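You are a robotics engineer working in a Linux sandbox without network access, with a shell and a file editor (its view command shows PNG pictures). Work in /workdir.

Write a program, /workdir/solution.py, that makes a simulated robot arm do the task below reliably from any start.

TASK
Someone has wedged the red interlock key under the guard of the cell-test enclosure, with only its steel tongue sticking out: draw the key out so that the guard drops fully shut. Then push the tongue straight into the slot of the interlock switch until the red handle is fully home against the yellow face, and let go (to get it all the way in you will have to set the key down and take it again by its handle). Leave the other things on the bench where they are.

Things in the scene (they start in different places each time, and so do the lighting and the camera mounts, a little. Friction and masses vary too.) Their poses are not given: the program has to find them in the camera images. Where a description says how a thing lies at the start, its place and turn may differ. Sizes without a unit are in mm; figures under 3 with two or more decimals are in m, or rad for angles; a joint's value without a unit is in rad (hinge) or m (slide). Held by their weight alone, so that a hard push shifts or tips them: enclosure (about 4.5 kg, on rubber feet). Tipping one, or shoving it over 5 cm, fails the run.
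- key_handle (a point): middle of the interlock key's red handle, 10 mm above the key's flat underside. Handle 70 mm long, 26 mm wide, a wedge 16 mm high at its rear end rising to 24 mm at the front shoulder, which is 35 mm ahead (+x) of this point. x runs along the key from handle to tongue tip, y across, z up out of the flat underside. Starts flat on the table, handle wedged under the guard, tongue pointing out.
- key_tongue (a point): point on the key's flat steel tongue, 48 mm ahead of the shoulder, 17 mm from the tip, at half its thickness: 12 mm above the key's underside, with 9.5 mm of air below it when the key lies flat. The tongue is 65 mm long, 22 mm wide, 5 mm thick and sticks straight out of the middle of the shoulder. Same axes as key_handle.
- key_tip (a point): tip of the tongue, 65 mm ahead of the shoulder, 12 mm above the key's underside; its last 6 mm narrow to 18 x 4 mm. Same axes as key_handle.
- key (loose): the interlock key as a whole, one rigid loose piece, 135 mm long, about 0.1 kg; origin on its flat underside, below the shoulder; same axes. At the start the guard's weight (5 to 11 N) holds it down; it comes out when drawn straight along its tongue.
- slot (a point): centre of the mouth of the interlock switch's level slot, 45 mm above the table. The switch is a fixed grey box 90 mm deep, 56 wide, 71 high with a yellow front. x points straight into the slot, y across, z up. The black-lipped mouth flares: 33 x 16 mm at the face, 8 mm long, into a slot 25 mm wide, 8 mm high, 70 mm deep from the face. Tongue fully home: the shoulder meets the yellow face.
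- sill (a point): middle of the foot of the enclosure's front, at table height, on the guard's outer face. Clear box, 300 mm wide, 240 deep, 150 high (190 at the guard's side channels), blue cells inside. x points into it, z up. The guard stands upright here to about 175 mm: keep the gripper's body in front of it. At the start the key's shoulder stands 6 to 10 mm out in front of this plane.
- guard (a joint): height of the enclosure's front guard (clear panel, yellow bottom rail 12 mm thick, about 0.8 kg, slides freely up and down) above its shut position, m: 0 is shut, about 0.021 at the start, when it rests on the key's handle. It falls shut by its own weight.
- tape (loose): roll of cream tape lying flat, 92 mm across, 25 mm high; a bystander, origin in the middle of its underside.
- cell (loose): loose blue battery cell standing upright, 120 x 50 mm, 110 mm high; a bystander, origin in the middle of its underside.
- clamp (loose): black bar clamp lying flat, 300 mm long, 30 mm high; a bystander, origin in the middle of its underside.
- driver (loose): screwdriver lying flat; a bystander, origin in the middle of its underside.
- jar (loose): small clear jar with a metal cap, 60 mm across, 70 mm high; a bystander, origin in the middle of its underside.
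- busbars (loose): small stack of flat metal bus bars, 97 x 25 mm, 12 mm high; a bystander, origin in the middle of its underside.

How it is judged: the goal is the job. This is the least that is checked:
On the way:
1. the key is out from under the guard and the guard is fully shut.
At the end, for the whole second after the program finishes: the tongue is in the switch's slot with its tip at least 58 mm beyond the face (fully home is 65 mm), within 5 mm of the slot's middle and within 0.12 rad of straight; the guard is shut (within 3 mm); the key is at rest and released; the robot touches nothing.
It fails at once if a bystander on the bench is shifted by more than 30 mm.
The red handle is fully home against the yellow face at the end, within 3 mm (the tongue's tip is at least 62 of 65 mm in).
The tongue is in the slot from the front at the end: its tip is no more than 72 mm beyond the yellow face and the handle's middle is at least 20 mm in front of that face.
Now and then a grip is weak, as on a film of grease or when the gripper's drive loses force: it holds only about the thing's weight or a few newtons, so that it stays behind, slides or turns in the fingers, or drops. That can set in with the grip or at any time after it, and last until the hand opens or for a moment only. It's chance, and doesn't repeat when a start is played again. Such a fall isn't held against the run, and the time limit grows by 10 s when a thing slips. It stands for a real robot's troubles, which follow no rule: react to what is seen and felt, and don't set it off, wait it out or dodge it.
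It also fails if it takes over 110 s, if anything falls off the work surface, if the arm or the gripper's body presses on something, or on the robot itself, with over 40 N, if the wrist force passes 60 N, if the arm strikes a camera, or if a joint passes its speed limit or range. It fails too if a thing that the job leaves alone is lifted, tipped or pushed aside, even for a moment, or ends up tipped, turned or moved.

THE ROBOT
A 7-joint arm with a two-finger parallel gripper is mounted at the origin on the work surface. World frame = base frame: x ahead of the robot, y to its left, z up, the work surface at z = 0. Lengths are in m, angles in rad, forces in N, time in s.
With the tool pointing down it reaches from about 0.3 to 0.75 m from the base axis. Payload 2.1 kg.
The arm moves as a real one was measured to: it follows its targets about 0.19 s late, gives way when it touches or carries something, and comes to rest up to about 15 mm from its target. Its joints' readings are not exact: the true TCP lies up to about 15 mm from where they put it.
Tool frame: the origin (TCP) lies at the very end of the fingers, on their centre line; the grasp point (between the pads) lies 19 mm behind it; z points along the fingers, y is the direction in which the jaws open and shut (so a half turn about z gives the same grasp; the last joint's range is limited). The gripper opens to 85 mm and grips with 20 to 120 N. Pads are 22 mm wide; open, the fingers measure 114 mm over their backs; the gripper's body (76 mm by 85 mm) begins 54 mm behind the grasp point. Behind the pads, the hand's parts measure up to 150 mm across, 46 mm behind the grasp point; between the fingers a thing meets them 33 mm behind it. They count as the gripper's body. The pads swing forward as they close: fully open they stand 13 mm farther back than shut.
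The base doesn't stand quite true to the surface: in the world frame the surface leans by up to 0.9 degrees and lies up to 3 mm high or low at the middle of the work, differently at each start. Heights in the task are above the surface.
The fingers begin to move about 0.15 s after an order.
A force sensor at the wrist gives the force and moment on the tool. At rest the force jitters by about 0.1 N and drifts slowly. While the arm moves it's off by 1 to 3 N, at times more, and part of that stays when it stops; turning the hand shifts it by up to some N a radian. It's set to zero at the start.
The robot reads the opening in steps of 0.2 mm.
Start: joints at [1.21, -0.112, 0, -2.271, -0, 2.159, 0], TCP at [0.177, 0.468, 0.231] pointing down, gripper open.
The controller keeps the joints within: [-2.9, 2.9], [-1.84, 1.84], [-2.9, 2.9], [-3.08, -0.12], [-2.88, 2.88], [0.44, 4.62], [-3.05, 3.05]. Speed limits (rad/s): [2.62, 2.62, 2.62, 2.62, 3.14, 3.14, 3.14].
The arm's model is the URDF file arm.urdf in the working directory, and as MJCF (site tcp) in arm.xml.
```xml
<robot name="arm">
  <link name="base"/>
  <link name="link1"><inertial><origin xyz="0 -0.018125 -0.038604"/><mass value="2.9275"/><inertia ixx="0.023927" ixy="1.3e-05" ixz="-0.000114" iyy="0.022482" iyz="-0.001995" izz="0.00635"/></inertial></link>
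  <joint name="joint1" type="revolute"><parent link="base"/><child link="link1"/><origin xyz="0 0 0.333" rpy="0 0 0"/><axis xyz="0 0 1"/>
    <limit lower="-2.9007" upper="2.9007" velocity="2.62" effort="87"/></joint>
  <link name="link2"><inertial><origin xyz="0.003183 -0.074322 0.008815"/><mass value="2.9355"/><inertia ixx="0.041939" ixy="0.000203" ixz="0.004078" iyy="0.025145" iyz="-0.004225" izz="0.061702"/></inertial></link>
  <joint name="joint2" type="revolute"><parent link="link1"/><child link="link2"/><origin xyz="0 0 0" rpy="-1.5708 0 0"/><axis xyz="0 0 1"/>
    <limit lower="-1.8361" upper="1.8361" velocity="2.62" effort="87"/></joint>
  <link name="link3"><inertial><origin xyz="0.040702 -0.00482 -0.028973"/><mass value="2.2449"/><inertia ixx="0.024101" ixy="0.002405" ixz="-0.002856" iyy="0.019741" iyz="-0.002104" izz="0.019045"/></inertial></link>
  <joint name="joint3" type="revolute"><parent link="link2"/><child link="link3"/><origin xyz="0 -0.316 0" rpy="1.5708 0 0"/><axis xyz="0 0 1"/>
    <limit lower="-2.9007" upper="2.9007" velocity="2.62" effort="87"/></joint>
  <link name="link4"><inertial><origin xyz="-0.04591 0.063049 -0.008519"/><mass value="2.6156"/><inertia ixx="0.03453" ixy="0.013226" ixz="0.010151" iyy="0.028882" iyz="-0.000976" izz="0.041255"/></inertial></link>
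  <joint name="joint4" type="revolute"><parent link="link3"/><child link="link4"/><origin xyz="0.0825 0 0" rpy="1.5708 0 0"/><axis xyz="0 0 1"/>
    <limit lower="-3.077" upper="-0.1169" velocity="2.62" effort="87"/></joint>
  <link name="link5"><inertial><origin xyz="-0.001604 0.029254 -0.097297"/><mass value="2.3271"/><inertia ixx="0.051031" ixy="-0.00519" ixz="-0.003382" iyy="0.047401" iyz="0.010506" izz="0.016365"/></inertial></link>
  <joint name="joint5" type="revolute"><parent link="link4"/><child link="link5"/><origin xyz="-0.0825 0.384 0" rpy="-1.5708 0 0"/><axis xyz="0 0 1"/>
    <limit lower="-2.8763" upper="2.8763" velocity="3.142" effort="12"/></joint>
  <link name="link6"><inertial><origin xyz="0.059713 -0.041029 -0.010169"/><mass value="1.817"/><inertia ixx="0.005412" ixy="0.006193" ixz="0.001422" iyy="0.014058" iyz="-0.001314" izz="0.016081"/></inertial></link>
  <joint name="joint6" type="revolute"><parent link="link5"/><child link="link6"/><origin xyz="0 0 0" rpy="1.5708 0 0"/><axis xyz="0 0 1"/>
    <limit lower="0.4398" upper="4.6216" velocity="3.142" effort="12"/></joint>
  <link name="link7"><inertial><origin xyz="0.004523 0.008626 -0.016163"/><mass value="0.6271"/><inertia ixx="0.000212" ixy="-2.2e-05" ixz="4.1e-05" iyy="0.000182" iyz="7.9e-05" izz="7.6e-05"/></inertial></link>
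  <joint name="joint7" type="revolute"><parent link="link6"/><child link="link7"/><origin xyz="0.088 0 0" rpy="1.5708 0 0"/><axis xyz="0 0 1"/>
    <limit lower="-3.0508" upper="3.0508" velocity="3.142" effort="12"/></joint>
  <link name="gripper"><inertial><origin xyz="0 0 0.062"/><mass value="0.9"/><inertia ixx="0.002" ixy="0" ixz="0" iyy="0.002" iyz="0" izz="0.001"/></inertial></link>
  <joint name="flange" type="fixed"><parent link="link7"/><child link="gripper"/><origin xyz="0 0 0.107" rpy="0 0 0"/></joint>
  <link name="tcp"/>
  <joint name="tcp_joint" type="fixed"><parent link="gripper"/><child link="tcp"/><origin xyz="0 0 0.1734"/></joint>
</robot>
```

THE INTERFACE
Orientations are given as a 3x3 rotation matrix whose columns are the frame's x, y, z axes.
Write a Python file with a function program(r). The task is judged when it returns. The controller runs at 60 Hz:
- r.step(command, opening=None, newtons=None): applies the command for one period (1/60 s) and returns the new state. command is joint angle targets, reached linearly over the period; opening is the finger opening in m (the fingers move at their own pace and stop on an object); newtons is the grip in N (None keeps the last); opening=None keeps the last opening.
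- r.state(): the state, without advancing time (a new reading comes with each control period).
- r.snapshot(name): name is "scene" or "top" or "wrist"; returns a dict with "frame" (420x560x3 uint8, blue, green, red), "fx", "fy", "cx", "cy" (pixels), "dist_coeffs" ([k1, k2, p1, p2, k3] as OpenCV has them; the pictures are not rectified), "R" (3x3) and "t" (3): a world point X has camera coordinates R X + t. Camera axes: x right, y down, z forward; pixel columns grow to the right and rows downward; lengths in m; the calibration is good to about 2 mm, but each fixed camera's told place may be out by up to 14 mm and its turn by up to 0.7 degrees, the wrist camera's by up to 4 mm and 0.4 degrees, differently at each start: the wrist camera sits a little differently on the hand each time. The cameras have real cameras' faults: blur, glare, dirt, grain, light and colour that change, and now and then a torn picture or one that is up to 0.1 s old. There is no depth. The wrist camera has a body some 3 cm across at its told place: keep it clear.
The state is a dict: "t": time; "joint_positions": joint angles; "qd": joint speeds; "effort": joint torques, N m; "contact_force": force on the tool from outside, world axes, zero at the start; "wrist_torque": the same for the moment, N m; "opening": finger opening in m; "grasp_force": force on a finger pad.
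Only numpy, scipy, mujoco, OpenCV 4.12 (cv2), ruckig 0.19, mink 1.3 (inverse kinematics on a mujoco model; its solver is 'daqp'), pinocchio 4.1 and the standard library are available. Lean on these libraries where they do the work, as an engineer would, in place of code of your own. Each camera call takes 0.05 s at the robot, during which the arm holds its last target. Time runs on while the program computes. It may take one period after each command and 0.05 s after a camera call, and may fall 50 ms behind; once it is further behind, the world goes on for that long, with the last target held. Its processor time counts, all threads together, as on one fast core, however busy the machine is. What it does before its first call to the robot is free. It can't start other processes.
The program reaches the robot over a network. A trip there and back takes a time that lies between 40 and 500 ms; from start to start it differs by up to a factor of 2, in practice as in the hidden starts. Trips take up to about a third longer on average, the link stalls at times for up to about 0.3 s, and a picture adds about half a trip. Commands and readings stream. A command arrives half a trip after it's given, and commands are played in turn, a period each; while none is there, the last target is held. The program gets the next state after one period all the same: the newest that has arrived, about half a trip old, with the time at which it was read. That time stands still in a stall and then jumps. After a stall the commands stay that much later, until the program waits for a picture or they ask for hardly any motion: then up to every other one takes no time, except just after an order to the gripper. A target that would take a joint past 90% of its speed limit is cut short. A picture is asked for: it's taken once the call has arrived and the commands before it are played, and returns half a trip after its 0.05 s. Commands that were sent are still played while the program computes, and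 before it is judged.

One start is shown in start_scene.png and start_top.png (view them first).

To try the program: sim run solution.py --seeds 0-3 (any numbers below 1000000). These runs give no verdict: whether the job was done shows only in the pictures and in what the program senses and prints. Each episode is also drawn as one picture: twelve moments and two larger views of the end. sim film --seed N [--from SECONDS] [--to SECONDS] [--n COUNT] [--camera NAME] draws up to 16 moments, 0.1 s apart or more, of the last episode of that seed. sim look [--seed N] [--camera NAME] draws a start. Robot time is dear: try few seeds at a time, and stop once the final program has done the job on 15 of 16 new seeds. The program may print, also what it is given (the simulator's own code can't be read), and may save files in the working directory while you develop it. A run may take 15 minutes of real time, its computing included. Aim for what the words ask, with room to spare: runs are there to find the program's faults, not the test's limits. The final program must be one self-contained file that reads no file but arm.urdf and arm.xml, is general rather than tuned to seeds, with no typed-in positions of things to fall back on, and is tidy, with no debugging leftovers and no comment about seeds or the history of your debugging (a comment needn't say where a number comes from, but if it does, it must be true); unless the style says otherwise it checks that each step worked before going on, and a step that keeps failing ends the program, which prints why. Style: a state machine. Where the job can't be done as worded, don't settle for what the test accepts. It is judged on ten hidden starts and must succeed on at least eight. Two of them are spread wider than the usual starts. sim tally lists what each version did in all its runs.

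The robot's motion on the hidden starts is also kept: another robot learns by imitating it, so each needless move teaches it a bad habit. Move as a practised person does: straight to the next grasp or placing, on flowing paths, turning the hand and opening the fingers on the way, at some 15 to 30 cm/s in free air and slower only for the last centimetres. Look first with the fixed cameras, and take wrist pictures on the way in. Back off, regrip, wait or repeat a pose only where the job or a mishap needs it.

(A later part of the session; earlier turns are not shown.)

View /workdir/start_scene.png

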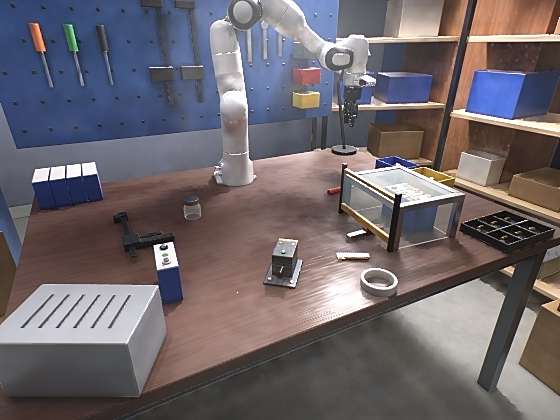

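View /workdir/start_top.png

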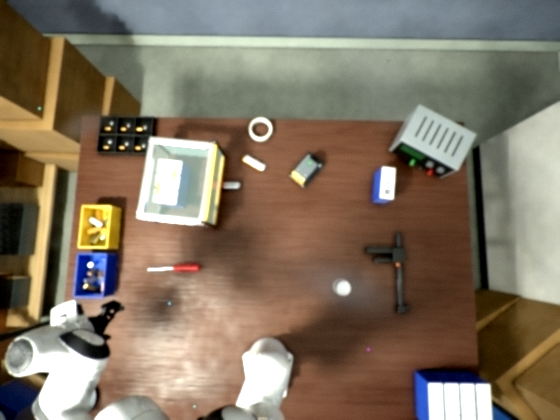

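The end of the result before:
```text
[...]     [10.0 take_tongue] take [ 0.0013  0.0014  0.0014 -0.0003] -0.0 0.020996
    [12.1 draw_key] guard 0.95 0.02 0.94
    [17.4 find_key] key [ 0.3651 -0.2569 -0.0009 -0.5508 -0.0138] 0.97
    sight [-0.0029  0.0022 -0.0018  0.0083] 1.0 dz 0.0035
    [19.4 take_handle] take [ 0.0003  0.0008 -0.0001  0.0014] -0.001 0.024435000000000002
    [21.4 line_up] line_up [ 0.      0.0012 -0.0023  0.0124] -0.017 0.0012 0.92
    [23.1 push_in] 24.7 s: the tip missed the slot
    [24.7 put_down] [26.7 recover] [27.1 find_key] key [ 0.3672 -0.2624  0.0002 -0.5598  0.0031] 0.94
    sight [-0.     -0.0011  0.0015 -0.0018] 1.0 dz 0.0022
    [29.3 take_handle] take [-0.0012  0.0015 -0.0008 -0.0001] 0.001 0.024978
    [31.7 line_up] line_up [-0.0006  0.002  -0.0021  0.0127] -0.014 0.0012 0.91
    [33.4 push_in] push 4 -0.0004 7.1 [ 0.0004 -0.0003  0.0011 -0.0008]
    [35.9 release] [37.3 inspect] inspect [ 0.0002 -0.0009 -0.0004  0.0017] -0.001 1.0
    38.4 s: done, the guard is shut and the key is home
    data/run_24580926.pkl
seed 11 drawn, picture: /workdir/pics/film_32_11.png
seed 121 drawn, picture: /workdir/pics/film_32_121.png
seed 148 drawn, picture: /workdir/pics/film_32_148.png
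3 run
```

```bash
cd /workdir && cat dev/show.py; python dev/show.py data/run_24580926.pkl line_up,push_in,put_down 6 | cut -c1-200 | head -90
```

```bash
cd /workdir && python dev/show.py data/run_24545696.pkl find_key,take_handle,line_up 6 | cut -c1-200 | tail -62; cat dev/replay.py
```

```text
import sys,pickle;sys.path.insert(0,'.');sys.path.insert(0,'dev')
from solution import *;from draw import grid
np.set_printoptions(precision=1,suppress=True,linewidth=200)
log,shots,ev=pickle.load(open(sys.argv[1],'rb'));k=Kinematics()
for i in range(0,len(log),int(sys.argv[3]) if len(sys.argv)>3 else 8):
    c,o,s,g,n=log[i]
    if n in sys.argv[2].split(','):print(n,'%.2f'%s['t'],g[:5]*1e3,k.posture(s['joint_positions'])[:5]*1e3,s['contact_force'],o,'%.1f %.0f'%(s['opening']*1e3,s['grasp_force']))
cv2.imwrite('pics/z.png',grid([c['frame'] for n,c,_,_ in shots if n=='wrist'][:9],3))
line_up 21.48 [ 345.1 -244.4    8.5 -550.7   -0. ] [ 346.2 -244.2    8.1 -549.4   -2.2] [ 2.4  0.5 -0.9] 0.0 24.4 59
line_up 21.58 [ 348.3 -246.2   12.4 -549.9   -0.1] [ 346.1 -244.1    8.  -549.6   -1.9] [1.4 1.5 2.7] 0.0 24.4 60
line_up 21.67 [ 354.9 -249.8   20.5 -548.2   -0.2] [ 346.1 -244.1    7.9 -549.6   -1.8] [1.4 1.5 3. ] 0.0 24.4 60
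line_up 21.82 [ 362.7 -254.    30.  -546.2   -0.4] [ 346.1 -244.1    8.  -549.6   -1.9] [1.3 1.5 2.9] 0.0 24.4 60
line_up 21.90 [ 368.7 -257.3   37.3 -544.6   -0.5] [ 346.1 -244.1    8.  -549.6   -1.9] [1.5 1.3 2.9] 0.0 24.4 60
line_up 21.94 [ 371.3 -258.7   40.5 -543.9   -0.6] [ 346.1 -244.1    8.  -549.6   -1.9] [1.4 1.4 3. ] 0.0 24.4 60
line_up 22.04 [ 371.6 -258.8   40.8 -543.9   -0.6] [ 346.1 -244.1    8.  -549.6   -1.9] [1.4 1.6 2.6] 0.0 24.4 60
push_in 23.12 [ 371.6 -258.8   40.8 -543.9   -0.6] [ 372.  -259.2   40.8 -542.4   -0.7] [ 2.1  0.8 -1.2] 0.0 24.4 59
push_in 23.18 [ 372.6 -259.5   40.8 -545.7   -0.6] [ 372.  -259.2   40.8 -542.3   -0.8] [ 1.9  0.9 -1.2] 0.0 24.4 59
push_in 23.28 [ 375.7 -261.7   40.8 -551.2   -0.6] [ 372.  -259.2   40.8 -542.4   -0.8] [ 2.2  0.9 -1.3] 0.0 24.4 59
push_in 23.39 [ 379.1 -263.9   40.8 -554.5   -0.6] [ 372.  -259.2   40.8 -542.3   -0.8] [ 2.   0.8 -1.1] 0.0 24.4 59
push_in 23.52 [ 383.2 -266.5   40.8 -554.6   -0.6] [ 372.  -259.2   40.8 -542.3   -0.8] [ 2.1  0.9 -1. ] 0.0 24.4 59
push_in 23.62 [ 387.5 -269.1   40.8 -554.6   -0.6] [ 372.  -259.1   40.8 -542.3   -0.7] [ 2.1  0.8 -1.1] 0.0 24.4 59
push_in 23.68 [ 391.7 -271.8   40.8 -554.6   -0.6] [ 372.  -259.2   40.8 -542.4   -0.8] [ 2.   0.8 -1.4] 0.0 24.4 59
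push_in 23.80 [ 396.  -274.4   40.8 -554.6   -0.6] [ 372.3 -259.4   41.1 -544.4   -0.8] [ 1.4  1.4 -1.3] 0.0 24.4 60
push_in 23.90 [ 400.3 -277.    40.8 -554.6   -0.6] [ 374.2 -261.6   41.5 -549.3   -2.7] [ 1.8  0.8 -0.6] 0.0 25.7 11
push_in 24.00 [ 404.5 -279.7   40.8 -554.6   -0.6] [ 377.4 -264.1   41.7 -553.7   -4.8] [ 1.6  1.2 -1.4] 0.0 24.1 64
push_in 24.10 [ 408.8 -282.3   40.8 -554.6   -0.6] [ 380.9 -266.4   41.6 -556.8   -4.2] [-0.6  2.7 -0.9] 0.0 24.1 65
push_in 24.20 [ 413.  -284.9   40.8 -554.6   -0.6] [ 381.2 -266.5   39.7 -556.5    6.9] [-2.5  3.6 -0.6] 0.0 24.1 65
push_in 24.31 [ 417.3 -287.6   40.8 -554.6   -0.6] [ 381.7 -266.4   37.4 -555.6   17.3] [-4.2  4.8  0.1] 0.0 24.1 65
push_in 24.42 [ 421.5 -290.2   40.8 -554.6   -0.6] [ 382.1 -266.6   35.5 -555.2   27.9] [-5.7  6.   0.3] 0.0 24.1 65
push_in 24.50 [ 425.5 -292.6   40.8 -554.6   -0.6] [ 382.4 -266.7   34.1 -554.9   36.1] [-7.   6.9  1. ] 0.0 24.1 65
push_in 24.61 [ 427.9 -294.1   40.8 -554.6   -0.6] [ 382.7 -266.8   32.4 -554.5   46.5] [-8.7  7.5  1.1] 0.0 24.1 65
push_in 24.68 [ 428.6 -294.6   40.8 -554.6   -0.6] [ 382.9 -267.    31.3 -554.4   53.8] [-10.1   8.2   1.3] 0.0 24.1 65
put_down 24.81 [ 427.9 -294.1   40.8 -554.6   -0.6] [ 383.4 -267.3   29.6 -554.1   66.2] [-11.7   9.4   1.4] 0.0 24.1 65
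put_down 24.91 [ 423.5 -291.5   40.8 -554.6   -0.6] [ 383.5 -267.4   28.2 -554.1   76.7] [-14.   11.    3.5] 0.0 24.1 65
put_down 25.00 [ 416.7 -287.4   40.8 -554.6   -0.6] [ 383.5 -267.3   27.6 -553.9   86.1] [-16.7  12.3   6.9] 0.0 24.1 65
put_down 25.09 [ 409.9 -283.2   40.8 -554.6   -0.6] [ 383.6 -267.3   27.6 -554.5   93.8] [-18.4  13.7   8.9] 0.0 24.1 65
put_down 25.21 [ 403.  -279.1   40.8 -554.6   -0.6] [ 383.7 -267.4   27.4 -554.8  104.4] [-20.7  15.   11.7] 0.0 24.1 66
put_down 25.31 [ 396.2 -275.    40.8 -554.6   -0.6] [ 383.7 -267.3   27.4 -555.5  110.5] [-21.7  15.   13. ] 0.0 24.1 66
put_down 25.42 [ 389.4 -270.8   40.8 -554.6   -0.6] [ 383.7 -267.3   27.5 -556.   113.2] [-21.2  14.9  13.1] 0.0 24.1 66
put_down 25.48 [ 382.5 -266.7   40.8 -554.6   -0.6] [ 383.7 -267.3   27.6 -556.   113.2] [-20.7  14.9  12.8] 0.0 24.1 66
put_down 25.62 [ 375.7 -262.5   40.8 -554.6   -0.6] [ 383.6 -267.5   29.3 -554.3  102.3] [-11.4  10.2   5.1] 0.0 24.1 65
put_down 25.72 [ 368.8 -258.4   40.8 -554.6   -0.6] [ 383.7 -267.4   30.3 -553.5   83.4] [-6.5  7.1 -0.8] 0.0 24.1 64
put_down 25.80 [ 362.  -254.2   40.8 -554.6   -0.6] [ 383.2 -267.3   30.4 -553.3   69.5] [-3.7  5.1 -2.7] 0.0 24.1 64
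put_down 25.88 [ 355.1 -250.1   40.8 -554.6   -0.6] [ 382.7 -267.1   31.  -553.1   57.6] [-2.6  3.9 -2.4] 0.0 24.1 64
put_down 26.02 [ 348.5 -246.1   40.6 -554.6   -0.6] [ 381.9 -266.6   33.7 -553.4   35.7] [-0.1  2.  -2.2] 0.0 24.1 64
put_down 26.12 [ 344.4 -243.6   37.3 -554.6   -0.6] [ 381.6 -265.8   36.3 -553.4   20.4] [ 1.7  1.1 -1.4] 0.0 24.1 65
put_down 26.18 [ 343.9 -243.3   30.  -554.6   -0.6] [ 380.9 -265.2   38.1 -553.5   11.1] [ 2.4  0.7 -1.1] 0.0 24.1 65
put_down 26.27 [ 343.9 -243.3   22.  -554.6   -0.6] [ 378.3 -263.5   39.7 -553.6    4.7] [ 2.2 -0.  -1.3] 0.0 24.1 65
put_down 26.37 [ 343.9 -243.3   14.1 -554.6   -0.6] [ 372.8 -260.1   40.4 -553.5    2.1] [ 2.   0.4 -1.2] 0.0 24.1 65
put_down 26.51 [ 343.9 -243.3    8.7 -554.6   -0.6] [ 363.4 -253.9   40.3 -553.1    1.8] [ 2.4  0.6 -0.7] 0.0 24.1 65
put_down 26.59 [ 343.9 -243.3    7.8 -554.6   -0.6] [ 357.6 -250.3   40.1 -553.1    1.9] [ 1.9  0.7 -1. ] 0.0 24.1 65
put_down 26.69 [ 343.9 -243.3    7.8 -554.6   -0.6] [ 350.7 -246.1   39.9 -553.     1.9] [ 1.5  0.7 -1.1] 0.0 24.1 65
line_up 31.81 [ 346.6 -249.3    8.7 -559.6    0. ] [ 347.3 -248.     8.  -559.9   -0.9] [ 2.6  0.6 -1. ] 0.0 24.4 59
line_up 31.86 [ 349.2 -250.3   12.1 -558.3    0.2] [ 347.2 -247.9    7.9 -559.9   -0.6] [1.4 1.4 3. ] 0.0 24.4 60
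line_up 32.02 [ 355.  -252.5   20.  -555.2    0.5] [ 347.2 -248.     7.9 -560.    -0.6] [1.3 1.2 2.8] 0.0 24.4 60
line_up 32.12 [ 362.2 -255.3   29.6 -551.5    1. ] [ 347.2 -247.9    7.9 -560.    -0.6] [1.5 1.3 2.9] 0.0 24.4 60
line_up 32.21 [ 367.7 -257.4   37.1 -548.6    1.3] [ 347.2 -248.     7.9 -560.    -0.6] [1.6 1.2 2.8] 0.0 24.4 60
line_up 32.28 [ 370.  -258.3   40.2 -547.4    1.5] [ 347.2 -248.     7.9 -560.    -0.6] [1.5 1.3 3. ] 0.0 24.4 60
line_up 32.38 [ 370.2 -258.4   40.5 -547.3    1.5] [ 347.2 -248.     7.9 -560.1   -0.6] [1.8 1.3 1.8] 0.0 24.4 59
push_in 33.40 [ 370.2 -258.4   40.5 -547.3    1.5] [ 370.1 -257.5   39.9 -547.1    2.1] [ 1.9  1.  -1.4] 0.0 24.4 59
push_in 33.51 [ 371.2 -259.1   40.5 -549.3    1.5] [ 370.2 -257.4   40.  -547.     2.1] [ 1.9  0.8 -1.3] 0.0 24.4 59
push_in 33.59 [ 374.3 -261.5   40.5 -555.8    1.5] [ 370.2 -257.4   40.  -547.     2.1] [ 2.   0.9 -1.1] 0.0 24.4 59
push_in 33.72 [ 377.9 -264.    40.5 -560.1    1.5] [ 370.2 -257.4   40.  -547.     2.1] [ 2.1  0.8 -1.2] 0.0 24.4 59
push_in 33.82 [ 382.  -266.6   40.5 -560.4    1.5] [ 370.2 -257.4   40.  -547.1    2.1] [ 2.1  1.  -1.2] 0.0 24.4 59
push_in 33.91 [ 386.2 -269.2   40.5 -560.4    1.5] [ 370.2 -257.4   40.  -547.     2.1] [ 2.   0.8 -1.2] 0.0 24.4 59
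push_in 34.00 [ 390.4 -271.9   40.5 -560.4    1.5] [ 370.2 -257.4   40.  -547.     2.1] [ 2.1  1.  -1.4] 0.0 24.4 59
push_in 34.09 [ 394.7 -274.5   40.5 -560.4    1.5] [ 370.4 -257.8   40.2 -548.1    1.9] [ 1.6  1.1 -1.6] 0.0 24.4 59
push_in 34.13 [ 398.9 -277.2   40.5 -560.4    1.5] [ 370.8 -258.6   40.5 -549.6    1.5] [ 1.5  0.8 -1.3] 0.0 24.4 59
push_in 34.30 [ 403.1 -279.8   40.5 -560.4    1.5] [ 375.6 -263.6   41.2 -558.    -2. ] [ 1.5  0.9 -1.1] 0.0 24.4 59
push_in 34.42 [ 407.4 -282.5   40.5 -560.4    1.5] [ 381.1 -266.9   41.5 -561.2   -5.1] [ 1.3  1.2 -1.1] 0.0 24.4 59
push_in 34.51 [ 411.6 -285.2   40.5 -560.4    1.5] [ 385.7 -269.6   41.8 -561.8   -6.5] [ 1.8  0.8 -1.1] 0.0 24.4 59
push_in 34.62 [ 415.8 -287.8   40.5 -560.4    1.5] [ 390.7 -272.4   41.9 -561.6   -6.8] [ 1.8  1.2 -1.4] 0.0 24.4 59
push_in 34.70 [ 420.1 -290.5   40.5 -560.4    1.5] [ 394.4 -274.2   41.8 -561.3   -6.8] [ 1.3  1.3 -1.4] 0.0 24.4 59
push_in 34.79 [ 424.3 -293.1   40.5 -560.4    1.5] [ 398.5 -276.7   41.8 -561.5   -7.2] [ 2.3  1.3 -1.5] 0.0 24.4 59
push_in 34.89 [ 428.6 -295.8   40.5 -560.4    1.5] [ 402.7 -279.6   41.8 -561.7   -7.3] [ 1.9  0.7 -1.2] 0.0 24.4 59
push_in 34.99 [ 432.8 -298.5   40.5 -560.4    1.5] [ 406.9 -282.3   41.9 -561.7   -7.5] [ 2.1  1.  -1.4] 0.0 24.4 59
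push_in 35.10 [ 436.5 -300.8   40.5 -560.4    1.5] [ 411.3 -285.1   41.9 -561.7   -7.5] [ 2.2  1.1 -0.8] 0.0 24.4 59
push_in 35.20 [ 437.5 -301.4   40.5 -560.4    1.5] [ 415.4 -287.8   41.8 -561.7   -7.5] [ 1.6  1.3 -1.3] 0.0 24.4 59
push_in 35.29 [ 437.5 -301.4   40.5 -560.4    1.5] [ 419.2 -290.2   41.8 -561.7   -7.4] [ 2.1  0.9 -1. ] 0.0 24.4 59
push_in 35.42 [ 437.5 -301.4   40.5 -560.4    1.5] [ 424.5 -293.5   41.8 -561.6   -7.5] [ 1.5  0.9 -1.9] 0.0 24.4 59
push_in 35.51 [ 437.5 -301.4   40.5 -560.4    1.5] [ 428.4 -295.9   41.8 -561.7   -7.5] [ 1.9  0.8 -1.3] 0.0 24.4 59
push_in 35.61 [ 437.5 -301.4   40.5 -560.4    1.5] [ 432.6 -298.6   41.8 -561.6   -7.5] [ 1.7  1.2 -1.8] 0.0 24.4 59
push_in 35.68 [ 437.5 -301.4   40.5 -560.4    1.5] [ 434.3 -299.7   41.3 -561.6   -2.3] [-3.5  4.5  6.2] 0.0 24.4 60
push_in 35.78 [ 437.5 -301.4   40.5 -560.4    1.5] [ 434.3 -299.7   41.6 -561.1    7.5] [-3.6  3.3  5. ] 0.0 24.4 60
push_in 35.88 [ 437.5 -301.4   40.5 -560.4    1.5] [ 434.3 -299.7   41.6 -561.2    9.1] [-4.4  4.1  6.2] 0.0 24.4 60
```

```text
find_key 3.30 [  428.9   172.    233.8 -1702.2    48.7] [  303.    324.8   233.6 -1826.     23.4] [ 0.9 -0.5  0.6] 0.085 85.1 0
find_key 3.42 [  448.2   149.3   234.  -1684.6    52.3] [  324.9   298.6   233.7 -1808.6    28.5] [ 0.3 -0.1  0.1] 0.085 85.1 0
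find_key 3.50 [  467.5   126.6   234.1 -1667.     55.9] [  339.6   280.8   233.9 -1794.6    31.8] [-0.8 -0.3  0.3] 0.085 85.1 0
find_key 3.60 [  486.8   104.    234.2 -1649.5    59.5] [  357.4   259.    234.1 -1776.8    36.2] [ 0.   0.1 -0.1] 0.085 85.1 0
find_key 3.71 [  506.1    81.3   234.4 -1631.9    63.1] [  377.3   234.6   234.3 -1757.5    40.2] [ 0.2 -1.2 -0.3] 0.085 85.1 0
find_key 3.76 [  525.4    58.6   234.5 -1614.3    66.7] [  386.8   223.3   234.4 -1748.7    41.9] [ 0.1 -0.4 -0.1] 0.085 85.1 0
find_key 3.91 [  544.7    36.    234.6 -1596.8    70.3] [  415.8   189.4   234.8 -1722.2    47.4] [-1.2  0.5 -0.5] 0.085 85.1 0
find_key 3.98 [  562.5    15.1   234.6 -1580.6    73.6] [  429.8   172.7   234.9 -1710.     49.8] [ 0.1  0.  -0.6] 0.085 85.1 0
find_key 4.07 [  576.7    -1.6   231.5 -1567.7    76.3] [  445.    154.6   235.1 -1695.4    52.2] [-0.7 -0.2 -0.1] 0.085 85.1 0
find_key 4.17 [  587.1   -13.8   222.6 -1558.2    78.2] [  463.4   132.5   235.5 -1677.6    55.1] [-0.1 -0.6  0.4] 0.085 85.1 0
find_key 4.31 [  593.6   -21.4   207.6 -1552.3    79.4] [  490.    100.4   236.3 -1652.6    59.3] [-0.8 -1.2  1.1] 0.085 85.1 0
find_key 4.41 [  596.2   -24.5   186.7 -1549.9    79.9] [  508.8    77.7   236.8 -1634.8    61.9] [-0.3 -1.7  0.8] 0.085 85.1 0
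find_key 4.51 [  596.5   -24.8   162.1 -1549.7    80. ] [  527.6    55.5   237.2 -1616.7    64.4] [ 0.3 -0.5 -0.4] 0.085 85.1 0
find_key 4.62 [  596.5   -24.8   138.5 -1549.7    80. ] [  547.9    31.7   237.6 -1597.3    67.5] [ 0.1 -1.3 -0.8] 0.085 85.1 0
find_key 4.71 [  596.5   -24.8   120.1 -1549.7    80. ] [  563.3    13.3   237.3 -1583.     70.1] [ 0.2 -1.1  0.4] 0.085 85.1 0
find_key 4.81 [  596.5   -24.8   107.7 -1549.7    80. ] [  576.8    -3.1   233.2 -1570.4    72.8] [ 0.8 -1.2  1.6] 0.085 85.1 0
find_key 4.88 [  596.5   -24.8   101.3 -1549.7    80. ] [  583.4   -12.3   226.1 -1563.1    74.9] [ 1.1 -0.5  1.2] 0.085 85.1 0
find_key 5.00 [  596.5   -24.8   100.  -1549.7    80. ] [  592.    -21.7   208.3 -1555.5    76.7] [-0.3 -0.4  1. ] 0.085 85.1 0
find_key 5.08 [  596.5   -24.8   100.  -1549.7    80. ] [  595.5   -24.6   190.7 -1552.7    77.5] [ 1.2 -0.6 -0. ] 0.085 85.1 0
find_key 14.02 [ 367.2  -75.7   12.9 -283.5   81.8] [ 366.2  -73.9   13.3 -257.8   82.1] [ 1.5 -0.6 -0.6] 0.036 36.0 0
find_key 14.12 [ 367.2  -75.7   15.6 -283.5   81.8] [ 368.5  -75.1   13.8 -249.9   76.4] [ 1.9 -0.7  0.1] 0.036 36.0 0
find_key 14.22 [ 367.2  -75.7   23.8 -283.5   81.8] [ 369.7  -76.2   14.2 -247.6   73.6] [ 1.6 -1.  -0.2] 0.036 36.0 0
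find_key 14.32 [ 367.2  -75.7   35.1 -283.5   81.8] [ 370.   -76.5   14.4 -246.6   72.6] [ 1.3 -0.8  0.1] 0.065 36.0 0
find_key 14.44 [ 366.3  -75.7   45.6 -283.5   78.6] [ 370.   -76.6   14.4 -246.    72.4] [ 1.3 -1.  -0. ] 0.065 36.0 0
find_key 14.51 [ 363.3  -75.6   53.6 -283.4   67.5] [ 370.   -76.6   14.4 -245.9   72.4] [ 1.4 -0.7  0. ] 0.065 36.0 0
find_key 14.63 [ 358.3  -75.5   60.5 -283.2   49.6] [ 371.   -78.7   14.4 -225.    63.9] [ 1.2 -0.4 -0.4] 0.065 36.0 0
find_key 14.71 [ 353.   -75.3   67.5 -283.1   30.4] [ 370.5  -77.7   15.  -240.9   68.7] [ 1.6 -1.3 -1.2] 0.065 36.0 0
find_key 14.81 [ 348.1  -75.2   74.  -282.9   12.9] [ 369.9  -75.8   20.7 -265.5   77.5] [ 1.4 -1.  -1.6] 0.065 36.0 0
find_key 14.92 [ 345.3  -75.1   77.7 -282.9    2.6] [ 370.   -74.9   31.8 -275.7   80.4] [ 2.2 -1.1  0.3] 0.065 36.0 0
find_key 15.02 [ 344.6  -75.1   78.7 -282.8    0. ] [ 369.8  -74.7   42.6 -279.    78.7] [ 2.2 -1.2  0.2] 0.065 45.6 0
find_key 15.12 [ 344.6  -75.1   78.7 -282.8   -0. ] [ 367.3  -74.4   51.7 -279.8   69.6] [ 2.5 -1.2  0.4] 0.065 61.5 0
take_handle 16.18 [ 344.4  -75.    78.6 -283.2    0. ] [ 344.3  -74.    79.  -282.6    2.1] [ 1.5 -0.8 -0.1] 0.048 65.0 0
take_handle 16.27 [ 341.9  -73.8   76.8 -289.     0. ] [ 344.3  -74.    79.  -282.7    2.1] [ 1.3 -1.  -0.1] 0.048 65.0 0
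take_handle 16.36 [ 335.1  -70.6   72.  -304.3    0. ] [ 344.3  -74.    79.  -282.6    2.1] [ 1.5 -0.9 -0.2] 0.048 65.0 0
take_handle 16.48 [ 324.2  -65.6   64.4 -328.6    0. ] [ 344.3  -74.    79.  -282.6    2.1] [ 1.4 -0.8 -0.2] 0.048 65.0 0
take_handle 16.58 [ 312.   -59.8   55.8 -356.1    0. ] [ 344.3  -74.    79.  -282.6    2. ] [ 1.3 -0.9 -0.2] 0.048 65.0 0
take_handle 16.66 [ 301.9  -55.1   48.7 -378.9    0. ] [ 344.3  -74.    79.  -282.5    2.1] [ 1.3 -1.  -0.1] 0.048 65.0 0
take_handle 16.76 [ 296.   -52.3   43.8 -392.2    0. ] [ 344.4  -74.    79.  -282.8    1.6] [ 1.4 -0.7 -0.1] 0.048 65.0 0
take_handle 16.85 [ 294.1  -51.5   38.8 -396.3    0. ] [ 343.2  -73.4   78.2 -284.5    2.2] [ 1.2 -1.2 -0. ] 0.048 55.6 0
take_handle 16.94 [ 294.1  -51.4   33.4 -396.4    0. ] [ 339.8  -71.8   76.  -288.8    3.9] [ 1.8 -1.  -0.5] 0.048 48.0 0
take_handle 17.08 [ 294.1  -51.4   27.9 -396.4    0. ] [ 332.5  -68.8   70.6 -305.7    3.9] [ 2.7 -1.7 -0.2] 0.048 48.0 0
take_handle 17.18 [ 294.1  -51.4   22.5 -396.4    0. ] [ 322.7  -64.7   63.4 -329.1    3.9] [ 1.2 -0.9  0.4] 0.048 48.0 0
take_handle 17.23 [ 294.1  -51.4   17.5 -396.4    0. ] [ 317.9  -62.4   59.9 -340.     4.1] [ 1.6 -1.3  0.4] 0.048 48.0 0
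take_handle 17.38 [ 294.1  -51.4   15.3 -396.4    0. ] [ 301.4  -54.7   48.2 -376.3    3.7] [ 0.5 -0.5 -0.6] 0.048 48.0 0
take_handle 17.48 [ 294.1  -51.4   15.2 -396.4    0. ] [ 295.5  -53.    43.  -389.4    2.5] [ 0.7 -0.3  0.1] 0.0 48.0 0
take_handle 17.57 [ 294.1  -51.4   15.2 -396.4    0. ] [ 293.2  -53.6   38.3 -394.9    1.1] [ 0.9 -0.9  0.2] 0.0 48.0 0
take_handle 17.68 [ 294.1  -51.4   15.2 -396.4    0. ] [ 292.2  -54.1   33.  -397.4    0.7] [ 0.8 -0.4  0. ] 0.0 48.0 0
take_handle 17.78 [ 294.1  -51.4   15.2 -396.4    0. ] [ 292.2  -54.4   27.6 -398.6   -0.1] [ 2.  -0.7  0.2] 0.0 48.0 0
take_handle 17.88 [ 294.1  -51.4   15.2 -396.4    0. ] [ 293.2  -54.7   23.1 -401.4    0.7] [ 1.   0.5 -0.8] 0.0 48.0 0
take_handle 17.98 [ 294.1  -51.4   15.2 -396.4    0. ] [ 297.   -56.2   20.2 -403.6   -1.9] [ 1.6 -0.5 -0.4] 0.0 48.0 0
take_handle 18.05 [ 294.1  -51.4   15.2 -396.4    0. ] [ 298.7  -56.9   19.1 -402.4   -4.3] [ 2.5 -1.3  0.5] 0.0 48.0 0
take_handle 18.15 [ 294.1  -51.4   15.2 -396.4    0. ] [ 298.9  -57.2   18.  -401.3   -5.7] [ 1.2 -0.6 -0.1] 0.0 48.0 0
take_handle 18.27 [ 294.1  -51.4   15.2 -396.4    0. ] [ 299.   -57.4   17.4 -400.6   -5.8] [ 1.9 -0.5  0.3] 0.0 37.3 0
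line_up 18.39 [ 294.1  -51.4   15.2 -396.4   -0. ] [ 299.9  -56.9   17.6 -399.4   -8.4] [-2.6 -0.2 10.7] 0.0 24.1 58
line_up 18.48 [ 295.3  -52.1   16.2 -391.7   -0.2] [ 300.1  -56.9   17.7 -399.6   -8.8] [-0.2 -0.4  5.9] 0.0 23.9 59
line_up 18.57 [ 299.8  -54.7   20.2 -373.9   -0.9] [ 300.1  -56.9   17.7 -399.6   -8.8] [-0.5 -0.6  5.8] 0.0 23.9 59
line_up 18.68 [ 307.6  -59.1   27.1 -342.9   -2.1] [ 300.1  -56.9   17.7 -399.6   -8.8] [-0.4 -0.4  5.9] 0.0 23.9 59
line_up 18.79 [ 316.6  -64.2   35.1 -306.9   -3.6] [ 300.1  -56.9   17.7 -399.7   -8.8] [-0.3 -0.6  6.1] 0.0 23.9 59
line_up 18.88 [ 325.3  -69.2   42.7 -272.6   -5. ] [ 300.1  -56.9   17.7 -399.6   -8.8] [-0.5 -0.5  6.1] 0.0 23.9 59
line_up 18.98 [ 331.3  -72.6   48.  -248.6   -5.9] [ 300.1  -56.9   17.7 -399.6   -8.8] [-0.6 -0.5  5.9] 0.0 23.9 59
line_up 19.06 [ 333.8  -74.    50.2 -238.9   -6.3] [ 300.2  -56.8   17.8 -398.8   -9.1] [ 1.1 -1.  -0.2] 0.0 23.9 59
line_up 19.18 [ 334.   -74.1   50.4 -238.    -6.4] [ 301.   -56.5   19.4 -381.1   -6.6] [ 0.6 -0.6 -1.2] 0.0 23.9 59
import sys,pickle;sys.path.insert(0,'.');sys.path.insert(0,'dev')
import solution
from solution import *;from draw import grid
np.set_printoptions(precision=4,suppress=True,linewidth=200)
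def overlay(v,items,s=1.5):
    im=cv2.resize(np.clip(v.image,0,255).astype(np.uint8),None,fx=s,fy=s,interpolation=cv2.INTER_CUBIC)
    for shape,pose,scr in items:
        P,T,C=shape.samples(pose,v.eye,2,scr);px,n=v.place(pose,P,T)
        for p in px:cv2.circle(im,tuple(int(a) for a in np.clip(((p+.5)*s-.5)*8,-1e5,1e5)),8,(255,128,0) if shape is STRIP else (0,255,0),-1,cv2.LINE_AA,3)
    return im
class Rp:
    def __init__(s,ev):s.ev=ev;s.i=0
    def nx(s,k):
        while s.ev[s.i][0]!=k:
            if s.ev[s.i][0]=='shot' and k!='shot':return s.last
            s.i+=1
        x=s.ev[s.i][1];s.i+=1
        if k!='shot':s.last=x
        return x
    def state(s):return s.nx('state') if s.ev[s.i][0]=='state' or not hasattr(s,'last') else s.last
    def step(s,*a):return s.nx('step')
    def snapshot(s,n):return s.nx('shot')
def replay(f):
    log,shots,ev=pickle.load(open(f,'rb'));fits={};of=View.fit
    def fit(v,shape,pose,spread,screens=(),density=3):
        r=of(v,shape,pose,spread,screens,density)
        if v.eye[2]<.5:fits.setdefault(v,{})[shape]=(shape,r[0].copy(),screens)
        return r
    View.fit=fit
    try:program(Rp(ev))
    except IndexError:print('end of log')
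    View.fit=of
    F=np.array([l[2]['contact_force'] for l in log]);i=np.linalg.norm(F,axis=1).argmax();print('peak',F[i],log[i][2]['t'],log[i][4])
    return [overlay(v,d.values()) for v,d in fits.items()]
if __name__=='__main__':
    ims=[]
    for f in sys.argv[1:]:print(f);ims+=replay(f)
    cv2.imwrite('pics/z.png',grid([i[:,200:700] for i in ims],4))
```

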